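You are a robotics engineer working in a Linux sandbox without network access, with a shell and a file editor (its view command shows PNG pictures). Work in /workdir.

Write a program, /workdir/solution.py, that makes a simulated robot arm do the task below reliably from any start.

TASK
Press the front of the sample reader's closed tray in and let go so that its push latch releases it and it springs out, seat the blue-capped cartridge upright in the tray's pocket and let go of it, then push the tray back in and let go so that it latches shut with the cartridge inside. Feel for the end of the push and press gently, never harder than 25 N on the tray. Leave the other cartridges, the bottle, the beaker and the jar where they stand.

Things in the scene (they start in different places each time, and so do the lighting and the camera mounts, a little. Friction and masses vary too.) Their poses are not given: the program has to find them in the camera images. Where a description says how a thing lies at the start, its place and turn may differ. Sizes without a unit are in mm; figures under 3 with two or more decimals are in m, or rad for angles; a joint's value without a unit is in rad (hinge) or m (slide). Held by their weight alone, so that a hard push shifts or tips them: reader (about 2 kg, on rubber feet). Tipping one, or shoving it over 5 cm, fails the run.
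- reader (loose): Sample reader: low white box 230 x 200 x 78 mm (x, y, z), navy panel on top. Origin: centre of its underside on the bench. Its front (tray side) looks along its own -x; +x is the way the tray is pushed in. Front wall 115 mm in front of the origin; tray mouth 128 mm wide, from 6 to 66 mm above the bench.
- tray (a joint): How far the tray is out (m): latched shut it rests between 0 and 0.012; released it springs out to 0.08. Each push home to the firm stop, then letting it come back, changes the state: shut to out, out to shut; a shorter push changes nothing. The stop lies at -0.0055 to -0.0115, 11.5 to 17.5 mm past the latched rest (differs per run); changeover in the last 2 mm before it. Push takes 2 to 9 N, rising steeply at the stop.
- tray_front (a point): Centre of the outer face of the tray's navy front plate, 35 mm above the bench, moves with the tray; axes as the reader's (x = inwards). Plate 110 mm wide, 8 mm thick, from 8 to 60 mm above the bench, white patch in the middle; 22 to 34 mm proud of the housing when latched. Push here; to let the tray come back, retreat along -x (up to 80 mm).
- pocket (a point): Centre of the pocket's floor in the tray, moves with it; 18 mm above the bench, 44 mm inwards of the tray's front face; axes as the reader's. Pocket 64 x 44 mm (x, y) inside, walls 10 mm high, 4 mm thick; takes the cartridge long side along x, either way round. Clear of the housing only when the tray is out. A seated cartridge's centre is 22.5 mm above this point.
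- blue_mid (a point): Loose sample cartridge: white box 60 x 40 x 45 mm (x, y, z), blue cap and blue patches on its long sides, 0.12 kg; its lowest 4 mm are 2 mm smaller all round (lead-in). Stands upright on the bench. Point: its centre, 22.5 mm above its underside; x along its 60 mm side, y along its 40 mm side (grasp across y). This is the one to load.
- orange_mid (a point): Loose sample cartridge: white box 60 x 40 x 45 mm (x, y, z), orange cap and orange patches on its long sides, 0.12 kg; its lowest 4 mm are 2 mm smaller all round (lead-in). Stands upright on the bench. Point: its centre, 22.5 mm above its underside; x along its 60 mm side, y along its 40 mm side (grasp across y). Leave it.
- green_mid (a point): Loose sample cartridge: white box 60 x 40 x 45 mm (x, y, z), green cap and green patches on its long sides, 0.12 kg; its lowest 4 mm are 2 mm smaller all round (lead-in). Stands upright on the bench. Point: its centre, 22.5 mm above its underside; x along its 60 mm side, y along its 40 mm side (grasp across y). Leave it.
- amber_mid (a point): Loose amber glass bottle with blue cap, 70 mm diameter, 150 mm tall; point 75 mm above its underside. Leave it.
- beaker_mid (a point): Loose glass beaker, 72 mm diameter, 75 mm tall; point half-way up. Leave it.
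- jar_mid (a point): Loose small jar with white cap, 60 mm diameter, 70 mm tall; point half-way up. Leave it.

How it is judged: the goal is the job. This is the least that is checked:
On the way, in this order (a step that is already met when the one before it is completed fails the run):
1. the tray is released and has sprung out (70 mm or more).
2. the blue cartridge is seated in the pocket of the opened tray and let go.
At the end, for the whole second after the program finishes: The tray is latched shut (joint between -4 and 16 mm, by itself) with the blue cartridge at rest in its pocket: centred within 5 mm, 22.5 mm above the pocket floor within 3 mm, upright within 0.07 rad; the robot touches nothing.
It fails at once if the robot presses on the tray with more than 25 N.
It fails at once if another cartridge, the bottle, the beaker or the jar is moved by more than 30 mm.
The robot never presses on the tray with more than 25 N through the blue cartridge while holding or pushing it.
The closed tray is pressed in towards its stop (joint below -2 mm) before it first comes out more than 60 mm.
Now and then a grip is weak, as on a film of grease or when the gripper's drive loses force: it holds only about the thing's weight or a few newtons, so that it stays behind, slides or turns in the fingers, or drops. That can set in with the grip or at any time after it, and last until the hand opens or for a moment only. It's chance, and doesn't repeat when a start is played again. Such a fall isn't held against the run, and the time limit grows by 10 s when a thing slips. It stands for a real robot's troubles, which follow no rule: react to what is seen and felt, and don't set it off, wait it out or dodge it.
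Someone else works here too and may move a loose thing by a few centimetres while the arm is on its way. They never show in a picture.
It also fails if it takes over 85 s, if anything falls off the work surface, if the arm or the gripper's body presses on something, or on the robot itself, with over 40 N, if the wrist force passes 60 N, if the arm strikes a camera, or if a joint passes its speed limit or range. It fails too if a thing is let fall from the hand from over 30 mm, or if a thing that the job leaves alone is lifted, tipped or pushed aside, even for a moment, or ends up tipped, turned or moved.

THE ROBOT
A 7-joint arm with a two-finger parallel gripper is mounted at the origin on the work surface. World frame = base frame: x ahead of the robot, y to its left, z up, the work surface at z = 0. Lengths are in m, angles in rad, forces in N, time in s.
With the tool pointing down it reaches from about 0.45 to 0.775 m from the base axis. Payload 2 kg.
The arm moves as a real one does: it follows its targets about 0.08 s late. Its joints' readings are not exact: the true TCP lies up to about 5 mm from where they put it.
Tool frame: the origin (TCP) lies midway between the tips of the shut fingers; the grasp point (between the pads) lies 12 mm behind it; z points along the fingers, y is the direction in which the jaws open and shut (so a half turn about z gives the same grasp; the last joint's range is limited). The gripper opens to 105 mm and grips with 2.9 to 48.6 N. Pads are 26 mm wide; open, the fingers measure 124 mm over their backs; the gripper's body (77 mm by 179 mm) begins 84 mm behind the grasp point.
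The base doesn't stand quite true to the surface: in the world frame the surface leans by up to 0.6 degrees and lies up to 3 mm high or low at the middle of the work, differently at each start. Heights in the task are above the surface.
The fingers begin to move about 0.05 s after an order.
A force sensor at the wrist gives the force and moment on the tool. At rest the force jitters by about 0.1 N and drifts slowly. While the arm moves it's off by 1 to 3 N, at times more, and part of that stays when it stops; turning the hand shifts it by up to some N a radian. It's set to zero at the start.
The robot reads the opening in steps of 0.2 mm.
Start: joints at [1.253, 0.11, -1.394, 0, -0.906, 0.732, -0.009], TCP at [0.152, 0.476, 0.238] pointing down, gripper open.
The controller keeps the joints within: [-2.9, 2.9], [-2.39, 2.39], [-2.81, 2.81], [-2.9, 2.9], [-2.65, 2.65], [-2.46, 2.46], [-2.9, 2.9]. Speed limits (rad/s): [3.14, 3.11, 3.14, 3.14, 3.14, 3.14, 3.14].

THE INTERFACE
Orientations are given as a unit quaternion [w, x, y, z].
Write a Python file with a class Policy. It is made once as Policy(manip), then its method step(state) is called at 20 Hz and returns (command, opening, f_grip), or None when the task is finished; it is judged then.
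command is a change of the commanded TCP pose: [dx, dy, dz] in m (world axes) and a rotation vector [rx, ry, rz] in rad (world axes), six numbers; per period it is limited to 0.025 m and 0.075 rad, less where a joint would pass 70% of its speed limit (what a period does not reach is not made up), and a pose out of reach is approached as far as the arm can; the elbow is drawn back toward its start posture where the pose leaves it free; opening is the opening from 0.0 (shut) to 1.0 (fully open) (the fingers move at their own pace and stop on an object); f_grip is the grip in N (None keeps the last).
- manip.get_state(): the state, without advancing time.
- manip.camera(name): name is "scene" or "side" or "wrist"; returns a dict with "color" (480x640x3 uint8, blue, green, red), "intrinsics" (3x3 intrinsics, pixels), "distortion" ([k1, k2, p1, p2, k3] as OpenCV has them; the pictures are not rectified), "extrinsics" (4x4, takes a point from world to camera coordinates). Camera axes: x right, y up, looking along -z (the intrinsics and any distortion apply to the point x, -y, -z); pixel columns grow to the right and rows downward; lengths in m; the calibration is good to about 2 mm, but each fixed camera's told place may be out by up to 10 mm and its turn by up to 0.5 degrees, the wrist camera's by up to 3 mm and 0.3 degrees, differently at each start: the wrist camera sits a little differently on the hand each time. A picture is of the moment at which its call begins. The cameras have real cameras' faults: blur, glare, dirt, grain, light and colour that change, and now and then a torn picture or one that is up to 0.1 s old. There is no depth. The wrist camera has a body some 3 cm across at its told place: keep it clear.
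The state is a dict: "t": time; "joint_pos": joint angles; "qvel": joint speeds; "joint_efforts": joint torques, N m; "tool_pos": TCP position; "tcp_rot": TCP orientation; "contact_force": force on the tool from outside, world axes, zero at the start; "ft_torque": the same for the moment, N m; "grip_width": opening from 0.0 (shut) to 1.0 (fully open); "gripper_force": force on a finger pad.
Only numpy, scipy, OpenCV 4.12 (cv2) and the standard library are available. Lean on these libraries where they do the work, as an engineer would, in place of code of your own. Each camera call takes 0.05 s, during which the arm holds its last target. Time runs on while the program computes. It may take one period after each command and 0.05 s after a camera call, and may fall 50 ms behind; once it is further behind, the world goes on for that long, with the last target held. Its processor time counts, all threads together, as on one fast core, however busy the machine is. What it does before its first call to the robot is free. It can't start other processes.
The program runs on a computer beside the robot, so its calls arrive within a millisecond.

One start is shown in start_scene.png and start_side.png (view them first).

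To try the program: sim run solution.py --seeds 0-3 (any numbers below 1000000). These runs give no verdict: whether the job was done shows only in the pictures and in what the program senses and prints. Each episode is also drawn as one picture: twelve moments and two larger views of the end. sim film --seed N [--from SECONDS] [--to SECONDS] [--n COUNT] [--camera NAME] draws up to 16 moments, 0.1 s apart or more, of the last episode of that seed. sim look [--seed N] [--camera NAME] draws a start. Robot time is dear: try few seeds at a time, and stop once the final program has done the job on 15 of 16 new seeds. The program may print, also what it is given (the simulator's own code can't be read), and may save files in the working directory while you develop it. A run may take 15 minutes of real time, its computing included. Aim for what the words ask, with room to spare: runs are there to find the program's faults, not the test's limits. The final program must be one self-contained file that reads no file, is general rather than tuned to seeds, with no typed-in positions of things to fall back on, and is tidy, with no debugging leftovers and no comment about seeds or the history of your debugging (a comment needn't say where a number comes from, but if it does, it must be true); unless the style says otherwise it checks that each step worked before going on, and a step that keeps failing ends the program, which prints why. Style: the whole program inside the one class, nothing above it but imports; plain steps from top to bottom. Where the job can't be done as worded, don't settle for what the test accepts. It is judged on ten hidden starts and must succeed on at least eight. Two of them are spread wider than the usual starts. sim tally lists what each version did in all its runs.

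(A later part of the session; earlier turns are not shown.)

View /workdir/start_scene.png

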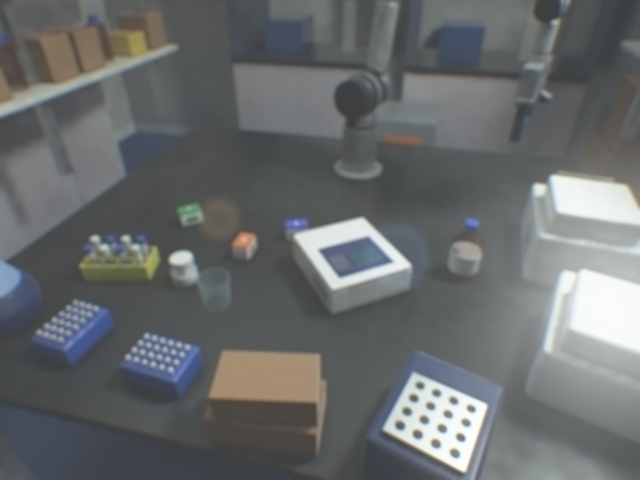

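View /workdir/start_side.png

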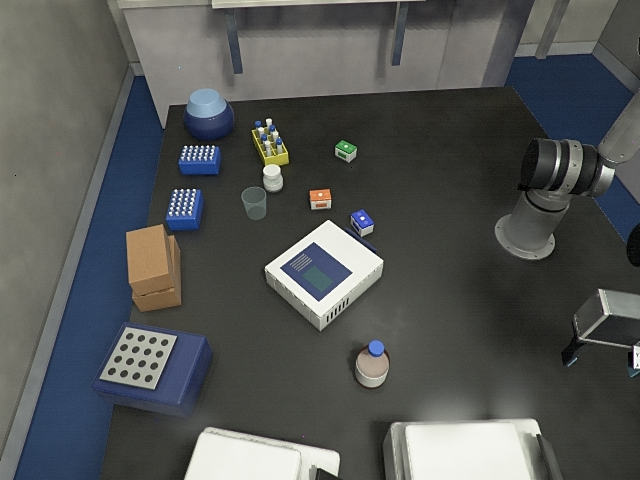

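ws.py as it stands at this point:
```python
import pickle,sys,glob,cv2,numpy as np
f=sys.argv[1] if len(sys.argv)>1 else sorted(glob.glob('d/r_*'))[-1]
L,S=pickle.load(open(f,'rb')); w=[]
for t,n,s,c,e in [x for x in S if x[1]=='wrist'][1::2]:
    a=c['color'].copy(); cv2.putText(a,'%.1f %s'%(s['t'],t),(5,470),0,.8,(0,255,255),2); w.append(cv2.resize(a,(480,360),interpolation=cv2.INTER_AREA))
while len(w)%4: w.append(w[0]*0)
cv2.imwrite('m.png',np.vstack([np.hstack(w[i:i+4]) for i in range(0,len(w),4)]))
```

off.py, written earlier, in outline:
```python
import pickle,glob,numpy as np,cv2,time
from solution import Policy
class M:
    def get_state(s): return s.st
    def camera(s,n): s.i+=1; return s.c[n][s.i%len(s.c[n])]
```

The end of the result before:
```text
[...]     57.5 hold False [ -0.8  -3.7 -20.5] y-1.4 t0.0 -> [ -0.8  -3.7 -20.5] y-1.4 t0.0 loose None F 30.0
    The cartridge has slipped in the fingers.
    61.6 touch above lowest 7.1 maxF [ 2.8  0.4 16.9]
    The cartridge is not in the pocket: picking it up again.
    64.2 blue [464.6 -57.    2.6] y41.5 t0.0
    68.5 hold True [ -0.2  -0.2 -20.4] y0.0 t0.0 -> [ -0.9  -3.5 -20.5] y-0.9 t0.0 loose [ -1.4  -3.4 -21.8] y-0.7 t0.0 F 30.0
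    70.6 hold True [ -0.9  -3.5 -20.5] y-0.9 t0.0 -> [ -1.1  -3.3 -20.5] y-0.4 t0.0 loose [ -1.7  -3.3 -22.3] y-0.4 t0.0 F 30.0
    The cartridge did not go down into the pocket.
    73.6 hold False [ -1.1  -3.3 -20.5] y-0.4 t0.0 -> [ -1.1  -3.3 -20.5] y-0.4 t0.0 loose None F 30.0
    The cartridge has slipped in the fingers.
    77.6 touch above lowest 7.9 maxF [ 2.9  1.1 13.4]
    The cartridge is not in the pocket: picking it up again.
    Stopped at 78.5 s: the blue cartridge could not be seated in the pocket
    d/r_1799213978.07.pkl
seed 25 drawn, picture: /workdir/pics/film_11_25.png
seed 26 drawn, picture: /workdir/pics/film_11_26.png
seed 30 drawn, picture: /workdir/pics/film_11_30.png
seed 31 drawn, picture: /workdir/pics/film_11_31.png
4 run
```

```bash
cd /workdir; python3 ws.py d/r_1799213978.07.pkl; cp m.png m0.png; python3 ws.py d/r_1799213951.55.pkl; cp m.png m1.png; cat > fp.py <<'E'
import pickle,glob,numpy as np,sys
for f in sys.argv[1:]:
    L,S=pickle.load(open(f,'rb')); R=[x[4]['reader'] for x in S if x[4]['reader'] is not None][4]; d=R[:3,0]
    P=[l for l in L if l[0]=='press' and l[2]['tool_pos'][2]<R[2,3]+.04]; last=-9;mn=1
    for t,tg,s in P:
        if s['t']-last>1: print('\n---');f0=s['contact_force'];mn=1
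        last=s['t']; x=-(s['tool_pos']-R[:3,3])@d-.151; mn=min(mn,x)
        if x<.006 and x<mn+.0005: print('%.1f: %.1f %.1f'%(x*1e3,-(s['contact_force']-f0)@d,(s['contact_force']-f0)[2]),end=' | ')
E
python3 fp.py d/r_1799213978.07.pkl d/r_1799213951.55.pkl d/r_1799213962.17.pkl
```

View /workdir/m0.png

View /workdir/m1.png

```text

---
5.5: 0.3 0.3 | 4.9: 0.4 0.4 | 4.5: 0.4 0.3 | 4.0: 0.4 0.3 | 3.6: 0.1 0.3 | 3.2: 1.5 0.5 | 3.0: 3.1 0.9 | 2.9: 3.7 1.0 | 2.8: 4.9 1.3 | 2.5: 5.8 1.7 | 2.3: 6.3 1.9 | 2.0: 6.5 1.9 | 1.6: 6.6 2.0 | 1.3: 6.6 2.0 | 0.9: 6.8 2.4 | 0.5: 6.8 2.3 | 0.1: 6.7 2.5 | -0.3: 6.7 2.3 | -0.7: 6.7 2.1 | -1.0: 6.7 2.1 | -1.4: 6.9 2.2 | -1.8: 6.7 2.0 | -2.2: 7.1 1.9 | -2.6: 6.7 1.8 | -2.9: 6.7 1.8 | -3.3: 6.9 1.9 | -3.7: 6.7 1.7 | -4.1: 6.9 1.7 | -4.5: 7.0 1.8 | -4.9: 6.7 1.9 | -5.3: 6.8 2.2 | -5.7: 7.0 2.2 | -6.1: 7.0 2.0 | -6.5: 7.0 2.5 | -6.9: 7.1 2.3 | -7.3: 7.1 2.3 | -7.7: 7.0 2.4 | -8.1: 6.9 2.5 | -8.5: 6.9 2.5 | -9.0: 6.9 2.5 | -9.3: 7.4 2.6 | -9.7: 7.3 2.3 | -10.1: 7.3 2.4 | -10.4: 7.3 2.3 | -10.8: 7.2 2.0 | -11.2: 7.2 2.2 | -11.5: 8.0 2.5 | -11.8: 7.5 2.7 | -12.1: 8.0 3.2 | -12.4: 8.1 3.3 | -12.8: 7.8 3.4 | -13.2: 7.9 3.0 | -13.5: 7.8 2.8 | -13.9: 7.9 2.7 | -14.3: 7.8 2.9 | -14.6: 7.9 2.8 | -15.0: 8.0 2.6 | -15.4: 7.8 2.6 | -15.8: 8.1 2.5 | -16.1: 8.0 2.5 | -16.5: 7.8 2.6 | -16.9: 8.0 2.9 | -17.2: 7.9 3.0 | -17.6: 7.7 2.9 | -17.9: 7.6 3.0 | -17.9: 7.4 3.0 | -17.9: 7.5 2.8 | -17.9: 7.5 2.9 | -17.9: 7.5 2.8 | -17.9: 7.6 2.8 | -17.9: 6.4 5.1 | -17.5: 5.0 4.7 | 
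---
5.8: 0.1 -0.7 | 5.4: 0.1 -0.6 | 5.0: 0.2 -0.8 | 4.7: 0.3 -0.8 | 4.3: 0.2 -0.8 | 3.9: 0.1 -0.4 | 3.5: 0.2 -0.3 | 3.3: 3.0 0.1 | 3.2: 3.8 0.3 | 3.1: 3.9 0.6 | 3.0: 4.9 1.1 | 2.8: 5.9 1.3 | 2.5: 6.3 1.6 | 2.3: 6.3 1.6 | 1.9: 6.5 1.6 | 1.5: 6.5 1.3 | 1.2: 6.3 1.5 | 0.8: 6.4 1.4 | 0.4: 6.0 1.3 | 0.0: 6.4 1.4 | -0.4: 6.2 1.4 | -0.8: 6.3 1.5 | -1.1: 6.4 1.2 | -1.5: 6.4 1.6 | -1.9: 6.5 1.4 | -2.2: 6.4 1.7 | -2.7: 6.7 1.9 | -3.0: 6.6 1.6 | -3.4: 6.7 1.6 | -3.8: 6.4 1.8 | -4.1: 6.5 1.8 | -4.5: 6.7 1.6 | -4.9: 6.9 1.5 | -5.4: 7.0 1.5 | -5.8: 6.8 1.5 | -6.1: 6.9 1.5 | -6.6: 6.9 1.7 | -6.9: 6.7 1.9 | -7.3: 6.5 1.7 | -7.7: 6.5 1.8 | -8.1: 6.6 1.4 | -8.5: 6.7 1.5 | -8.9: 6.7 1.8 | -9.3: 6.7 1.7 | -9.7: 6.3 1.8 | -10.2: 6.2 1.7 | -10.6: 6.0 1.5 | -10.9: 6.5 1.2 | -11.3: 6.9 1.2 | -11.7: 6.8 1.1 | -12.1: 6.6 1.2 | -12.5: 6.7 1.3 | -12.9: 6.8 1.4 | -13.1: 8.4 1.5 | -13.2: 8.5 2.0 | -13.3: 9.2 2.3 | -13.3: 9.9 2.6 | -13.4: 10.0 2.9 | -13.3: 9.9 2.9 | -13.4: 9.9 2.8 | -13.4: 9.9 2.8 | -13.4: 9.9 2.7 | -13.4: 9.8 2.8 | -13.4: 9.1 2.5 | 
---
5.9: 6.2 -1.1 | 5.5: 6.1 -1.2 | 5.1: 6.3 -1.2 | 4.7: 6.3 -1.4 | 4.3: 6.5 -1.0 | 3.9: 6.5 -1.1 | 3.5: 6.4 -1.1 | 3.1: 6.4 -1.0 | 2.7: 6.5 -1.1 | 2.3: 6.5 -1.1 | 1.9: 6.4 -1.1 | 1.5: 6.5 -0.9 | 1.1: 6.3 -1.0 | 0.7: 6.3 -1.0 | 0.3: 6.2 -1.1 | -0.0: 6.4 -1.2 | -0.5: 6.4 -0.9 | -0.9: 6.5 -0.9 | -1.2: 6.3 -1.0 | -1.6: 6.6 -1.1 | -2.0: 6.7 -0.9 | -2.4: 6.8 -1.0 | -2.8: 7.0 -1.0 | -3.2: 6.9 -1.2 | -3.6: 6.8 -0.9 | -4.0: 6.9 -0.8 | -4.4: 6.7 -0.9 | -4.8: 6.5 -1.1 | -5.2: 6.8 -1.1 | -5.6: 6.7 -0.9 | -5.9: 6.8 -0.8 | -6.3: 6.7 -0.8 | -6.8: 7.0 -0.6 | -7.1: 6.8 -0.6 | -7.6: 6.3 -0.6 | -8.0: 6.5 -0.6 | -8.4: 6.4 -0.8 | -8.9: 5.8 -0.6 | -9.3: 5.7 -0.7 | -9.7: 7.3 -0.7 | -10.0: 7.3 -0.7 | -10.4: 7.2 -0.6 | -10.7: 7.1 -0.6 | -11.1: 7.0 -0.7 | -11.5: 6.8 -0.9 | -11.9: 6.7 -0.8 | -12.2: 6.8 -0.8 | -12.6: 6.8 -0.8 | -13.0: 7.8 -0.5 | -13.2: 9.4 -0.2 | -13.6: 7.9 -1.3 | -14.1: 8.1 -1.3 | -14.6: 8.1 -1.7 | -15.0: 8.0 -1.8 | -15.5: 8.3 -2.1 | -15.9: 8.3 -2.1 | -16.4: 8.3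 -2.5 | -16.8: 7.8 -2.4 | -17.2: 7.9 -2.6 | -17.6: 8.2 -2.4 | -17.9: 8.1 -2.3 | -17.9: 8.1 -2.3 | -17.9: 8.1 -2.3 | -17.9: 8.1 -2.3 | -17.9: 8.2 -2.3 | -17.9: 8.1 -2.4 | -17.9: 6.9 -2.7 | 
---
5.9: 6.4 2.1 | 5.6: 6.3 2.0 | 5.2: 6.4 2.1 | 4.8: 6.1 2.2 | 4.5: 6.1 2.2 | 4.1: 6.3 2.2 | 3.7: 6.1 2.1 | 3.3: 6.3 1.8 | 2.9: 6.3 2.0 | 2.5: 6.4 2.0 | 2.2: 6.3 2.0 | 1.8: 6.4 2.1 | 1.4: 6.3 2.3 | 1.0: 6.2 2.3 | 0.7: 6.5 2.0 | 0.3: 6.5 1.9 | -0.1: 6.5 2.0 | -0.5: 6.4 2.0 | -0.8: 6.4 2.0 | -1.2: 6.5 1.9 | -1.6: 6.7 2.1 | -2.1: 6.9 2.1 | -2.4: 6.8 2.0 | -2.9: 6.5 2.1 | -3.2: 6.6 2.2 | -3.6: 6.8 2.0 | -4.0: 7.0 2.0 | -4.4: 7.1 2.1 | -4.8: 7.1 2.2 | -5.2: 7.0 2.3 | -5.6: 7.0 2.3 | -6.0: 7.1 2.3 | -6.4: 6.9 2.4 | -6.8: 6.9 2.1 | -7.2: 6.6 2.1 | -7.6: 6.4 2.1 | -8.0: 6.2 2.0 | -8.5: 5.9 2.2 | -8.8: 6.4 2.2 | -9.2: 6.7 2.1 | -9.6: 6.7 2.0 | -9.9: 6.7 2.5 | -10.3: 6.9 2.5 | -10.7: 7.3 2.5 | -11.0: 8.5 2.5 | -11.1: 9.5 2.8 | -11.1: 9.4 3.2 | -11.2: 9.7 3.7 | -11.2: 9.6 3.6 | -11.2: 9.6 3.5 | -11.2: 9.6 3.6 | -11.2: 9.6 3.7 | -11.2: 9.5 3.8 | -11.1: 7.5 4.9 | -10.7: 5.1 3.5 | 
---
6.0: 6.1 -0.1 | 5.6: 6.4 0.1 | 5.2: 6.1 0.1 | 4.8: 6.4 0.2 | 4.5: 6.3 0.3 | 4.1: 6.2 0.2 | 3.7: 6.1 0.2 | 3.3: 6.3 0.3 | 2.9: 6.6 0.4 | 2.5: 6.4 0.2 | 2.1: 6.4 0.5 | 1.7: 6.5 0.3 | 1.3: 6.5 0.2 | 0.9: 6.6 0.4 | 0.5: 6.5 0.4 | 0.1: 6.5 0.4 | -0.3: 6.8 0.2 | -0.7: 6.8 0.3 | -1.1: 6.4 0.4 | -1.5: 6.5 0.2 | -1.9: 6.5 0.2 | -2.2: 6.6 0.4 | -2.7: 6.4 0.2 | -3.0: 6.4 0.2 | -3.4: 6.8 0.5 | -3.8: 6.7 0.7 | -4.2: 6.8 0.6 | -4.6: 6.5 0.5 | -5.0: 6.3 0.6 | -5.5: 6.1 0.4 | -5.9: 6.1 0.4 | -6.3: 6.1 0.6 | -6.8: 5.8 0.5 | -7.3: 5.2 0.3 | -7.6: 6.7 0.6 | -7.9: 6.8 0.9 | -8.2: 6.9 0.6 | -8.6: 6.8 0.5 | -8.9: 6.8 0.5 | -9.3: 6.6 0.7 | -9.7: 7.1 0.5 | -10.1: 6.8 0.7 | -10.5: 6.7 0.7 | -10.9: 7.8 1.1 | -11.1: 8.8 1.5 | -11.2: 9.9 1.9 | -11.3: 10.4 2.2 | -11.5: 8.7 1.3 | -11.6: 8.6 1.1 | -11.6: 8.7 1.1 | -11.7: 8.7 1.0 | -11.6: 8.7 1.1 | -11.6: 8.7 1.2 | -11.6: 8.2 4.0 | -11.4: 5.3 2.3 |
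```

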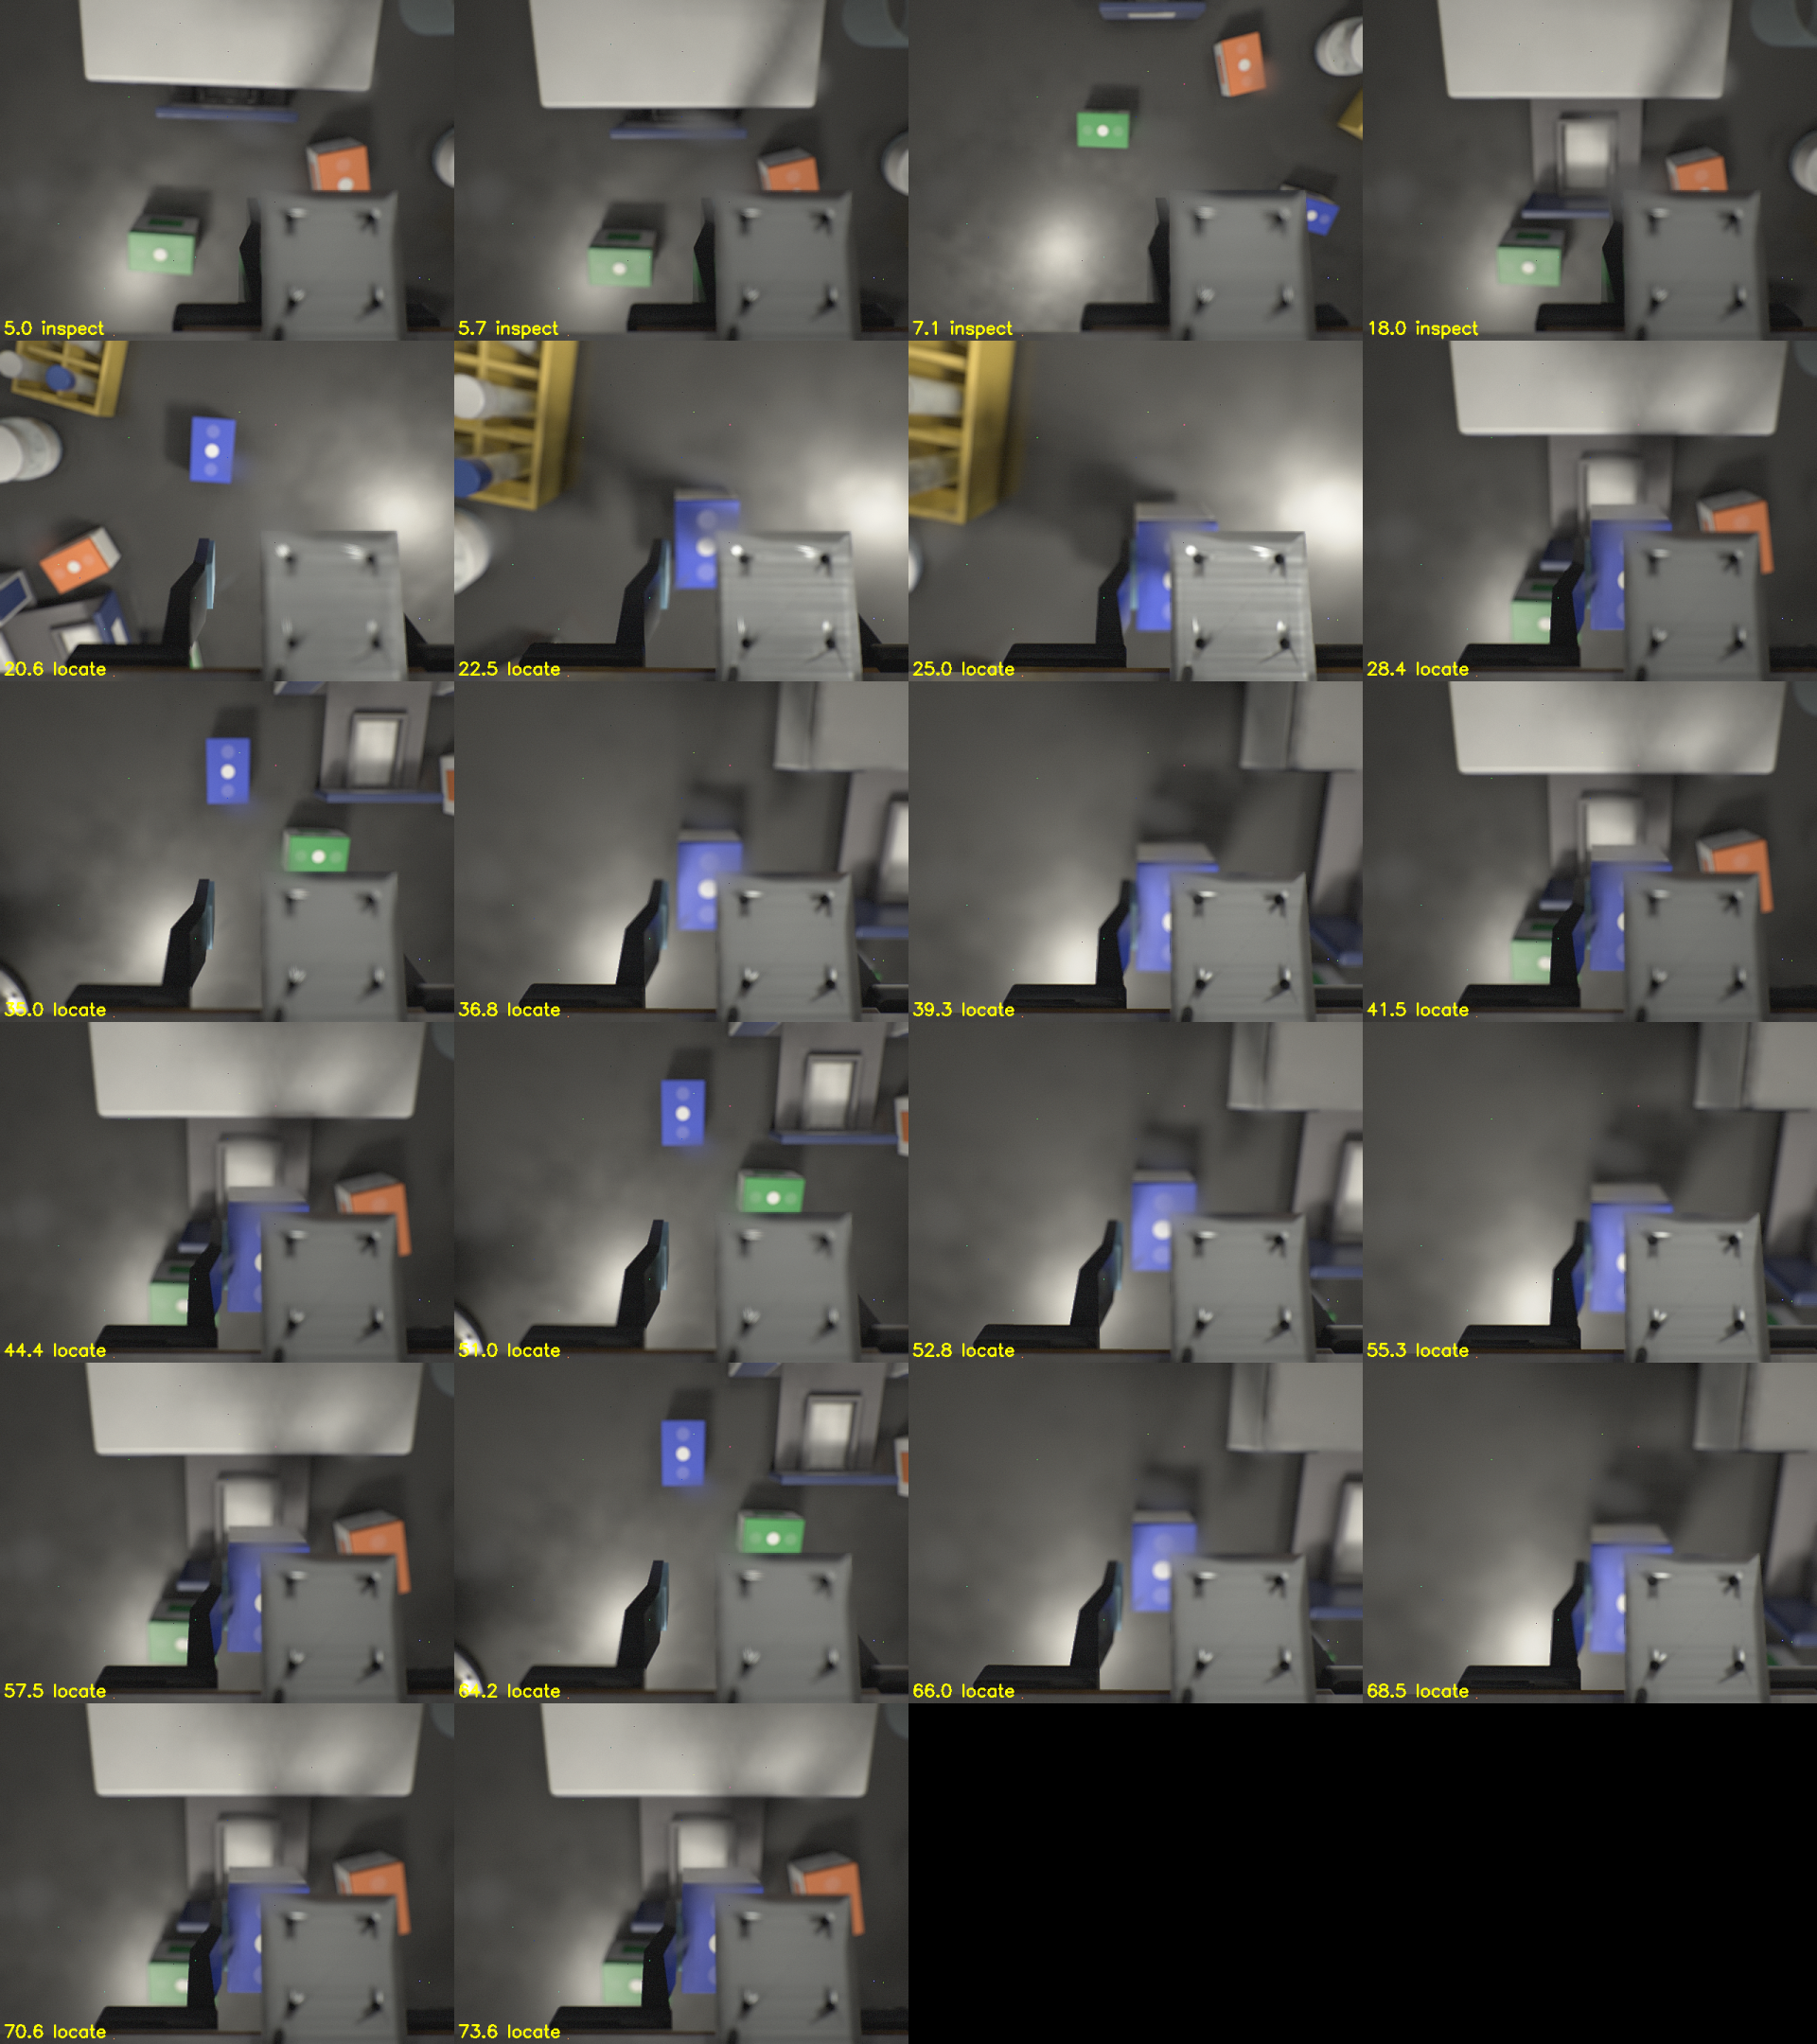

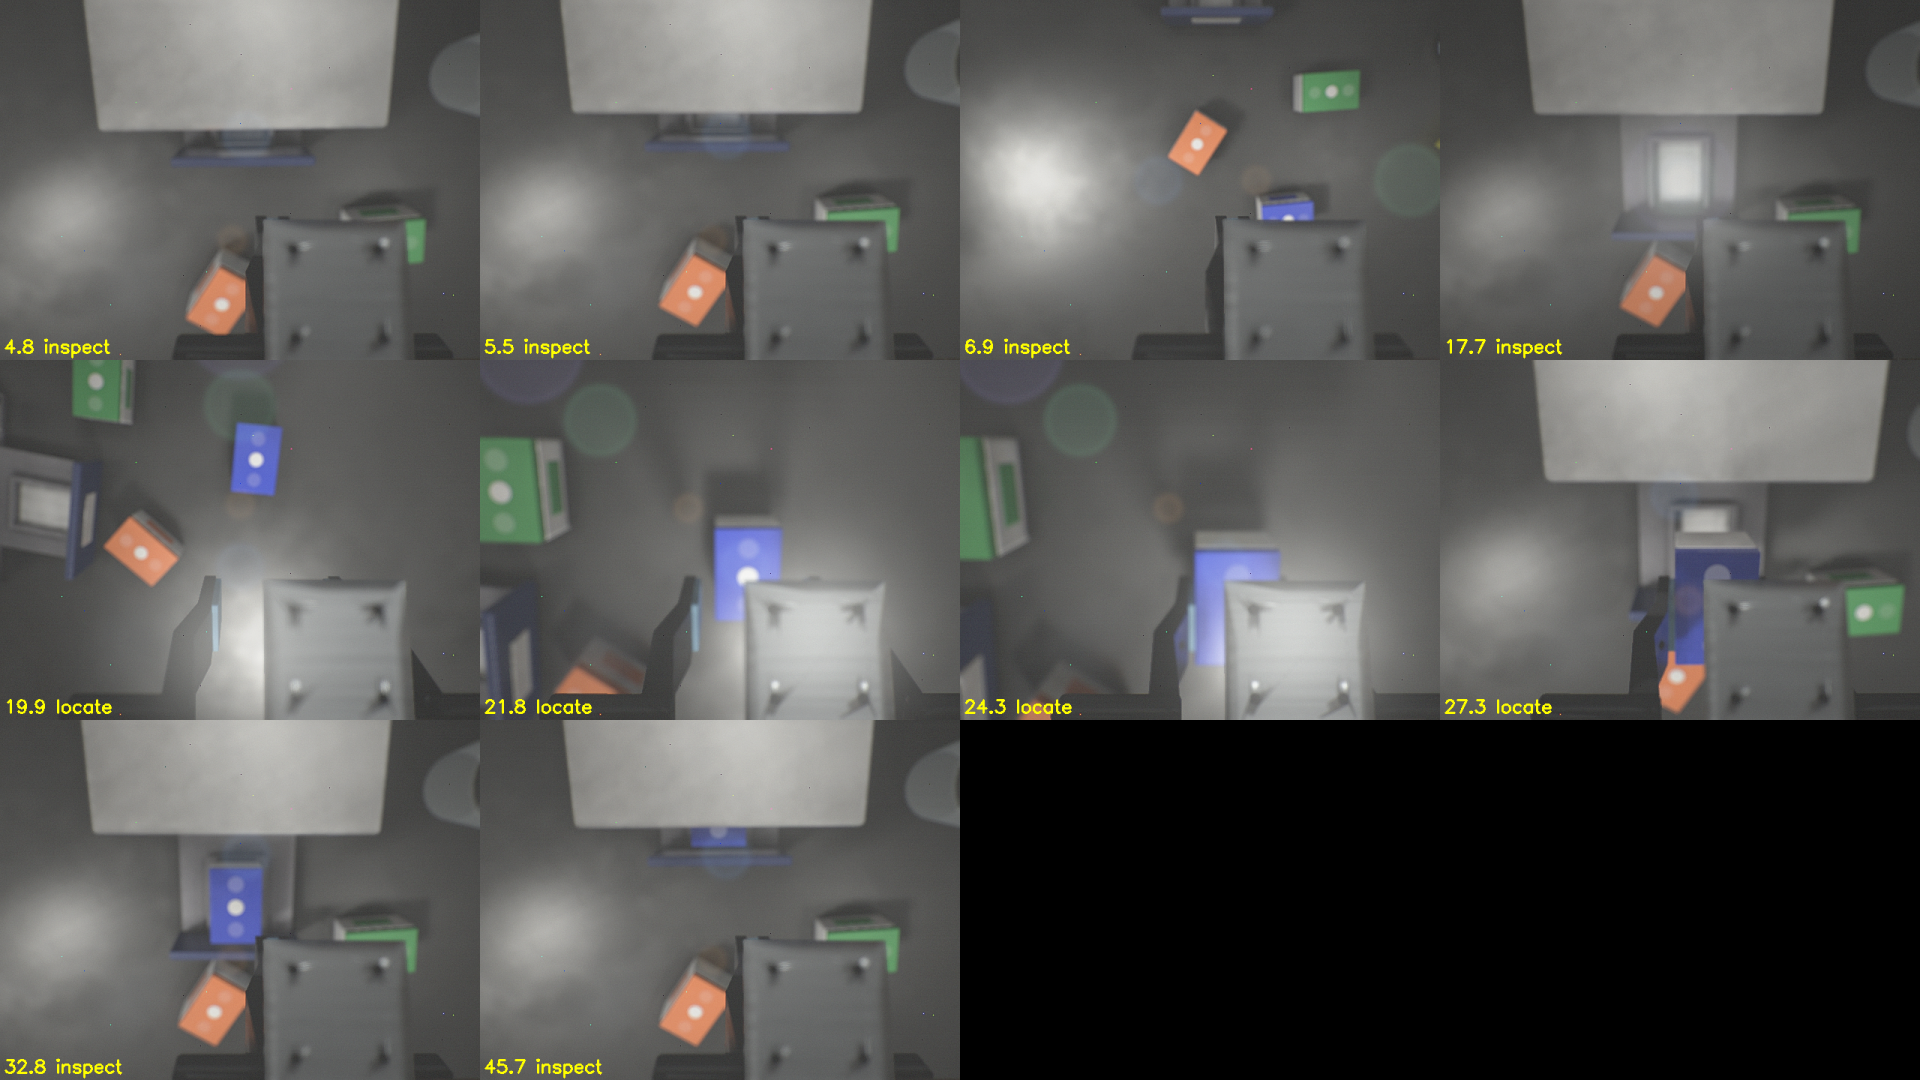

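```bash
cd /workdir; cat > z.py <<'E'
from off import *
from scipy.ndimage import gaussian_filter as gf
def feats(im):
    b,g,r=cv2.split(255*(im/255)**2.2); B,G,R=cv2.split(im)
    return dict(lin=np.maximum(b-np.maximum(g,r),0),gam=np.maximum(B-np.maximum(G,R),0),norm=np.maximum(b-np.maximum(g,r),0)/(b+8)*100)
def edge(P,sh,F,pose,x,y,yaw,w):
    s2=dict(sh,image=np.dstack([F,F*0,F*0]).astype(np.float32))
    v=P.plan_view(s2,'blue',pose@P.frame(x,y,.045,yaw),(.008,w),.0002).mean(0)
    f=-gf(v,2.5,order=1); w=np.maximum(f-.6*f.max(),0); return (w@np.arange(81)/w.sum()-40)*.2
for f in sorted(glob.glob('d/r_*')):
    L,S=pickle.load(open(f,'rb')); m=M();m.i=0;m.st=S[0][2];P=Policy(m); print(f)
    W=[x for x in S if x[1]=='wrist']
    for a,b in zip(W[::2],W[1::2]):
        if a[4]['held'] is None: continue
        m.c={'wrist':[a[3],b[3]]};P.state=b[2];sh=P.picture('wrist')
        if P.state['tool_pos'][2]<.06: h0=a[4]['held']; 
        pose=P.hand()@h0; o='%.1f '%b[2]['t']
        for k,F in feats(sh['image']).items():
            l=edge(P,sh,F,pose,0,.02,np.pi/2,.025); p2=pose@P.frame(0,l/1e3,0,0)
            o+='| %s L%5.1f F%5.1f R%5.1f '%(k,l,edge(P,sh,F,p2,.03,0,0,.016),-edge(P,sh,F,p2,-.03,.0155,np.pi,.0025))
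        print(o)
L,S=pickle.load(open('d/r_1799213978.07.pkl','rb'));W=[x for x in S if x[1]=='wrist'][1::2]
def Pm(c): return c['intrinsics']@np.diag([1,-1,-1])@c['extrinsics'][:3]
k=640/454.25
X=cv2.triangulatePoints(Pm(W[4][3]),Pm(W[5][3]),np.array([60.,378-340.7])*k,np.array([470-454.25,476-340.7])*k);print('tube',(X[:3]/X[3]).ravel()*1e3)
E
python3 z.py
```

```text
d/r_1799213870.46.pkl
23.3 | lin L  1.3 F  0.4 R -0.3 | gam L  1.6 F  0.7 R -0.6 | norm L  1.9 F  1.0 R -1.2 
26.2 | lin L  1.2 F  0.0 R -0.6 | gam L  1.3 F  1.0 R -0.8 | norm L  1.4 F  1.3 R -1.0 
d/r_1799213872.13.pkl
23.6 | lin L -1.9 F  1.1 R  0.1 | gam L -1.8 F  1.3 R -0.3 | norm L -1.5 F  1.6 R -1.2 
26.4 | lin L -2.0 F  1.9 R -0.0 | gam L -2.0 F  1.8 R -0.1 | norm L -1.9 F  2.0 R -0.3 
d/r_1799213951.55.pkl
24.3 | lin L -0.6 F -0.1 R -0.1 | gam L -0.3 F  0.4 R -0.2 | norm L  0.1 F  1.0 R -0.6 
27.3 | lin L -0.6 F  1.7 R  0.1 | gam L -0.6 F  1.5 R  0.1 | norm L -0.6 F  1.5 R  0.0 
d/r_1799213962.17.pkl
11.6 | lin L -0.6 F  1.1 R  1.4 | gam L -0.5 F  0.6 R  0.9 | norm L -0.0 F  0.8 R  0.0 
36.5 | lin L -1.1 F  0.4 R  1.0 | gam L -0.9 F  0.5 R  0.6 | norm L -0.5 F  0.8 R -0.1 
38.6 | lin L -1.2 F  1.5 R  1.8 | gam L -1.1 F  1.4 R  1.6 | norm L -0.9 F  1.5 R  1.1 
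d/r_1799213963.03.pkl
11.8 | lin L  0.8 F -0.1 R -0.3 | gam L  1.0 F  0.4 R -0.4 | norm L  1.4 F  0.7 R -0.8 
36.8 | lin L  0.8 F  0.1 R -0.3 | gam L  1.1 F  0.4 R -0.3 | norm L  1.5 F  0.6 R -0.6 
38.8 | lin L  0.8 F  0.5 R -0.1 | gam L  0.9 F  1.0 R  0.3 | norm L  1.1 F  1.2 R  0.2 
d/r_1799213978.07.pkl
25.0 | lin L -3.8 F  0.5 R -0.0 | gam L -3.6 F  0.8 R -0.6 | norm L -3.2 F  1.0 R -1.7 
28.4 | lin L -3.6 F  0.4 R -0.2 | gam L -3.5 F  1.2 R -0.3 | norm L -3.4 F  1.7 R -0.6 
39.3 | lin L -3.4 F -0.7 R  0.0 | gam L -3.1 F  0.2 R -0.3 | norm L -1.2 F  1.0 R -0.8 
41.5 | lin L -3.2 F -0.1 R -0.1 | gam L -3.1 F  0.7 R -0.2 | norm L -3.0 F  1.5 R -0.4 
44.4 | lin L -3.0 F  0.4 R -0.1 | gam L -2.9 F  1.1 R -0.2 | norm L -2.7 F  1.9 R -0.4 
55.3 | lin L -3.5 F -0.6 R -0.0 | gam L -3.1 F  0.3 R -0.4 | norm L -1.3 F  1.0 R -0.9 
57.5 | lin L -3.2 F -0.1 R -0.1 | gam L -3.1 F  0.8 R -0.2 | norm L -3.0 F  1.5 R -0.5 
68.5 | lin L -3.4 F -0.6 R  0.1 | gam L -3.0 F  0.2 R -0.3 | norm L -1.4 F  1.0 R -0.8 
70.6 | lin L -3.1 F -0.1 R -0.1 | gam L -3.1 F  0.8 R -0.2 | norm L -2.9 F  1.5 R -0.4 
73.6 | lin L -3.0 F  0.5 R -0.2 | gam L -2.9 F  1.0 R -0.3 | norm L -2.8 F  1.9 R -0.5 
tube [ 687.1 -421.6   84.5]
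```

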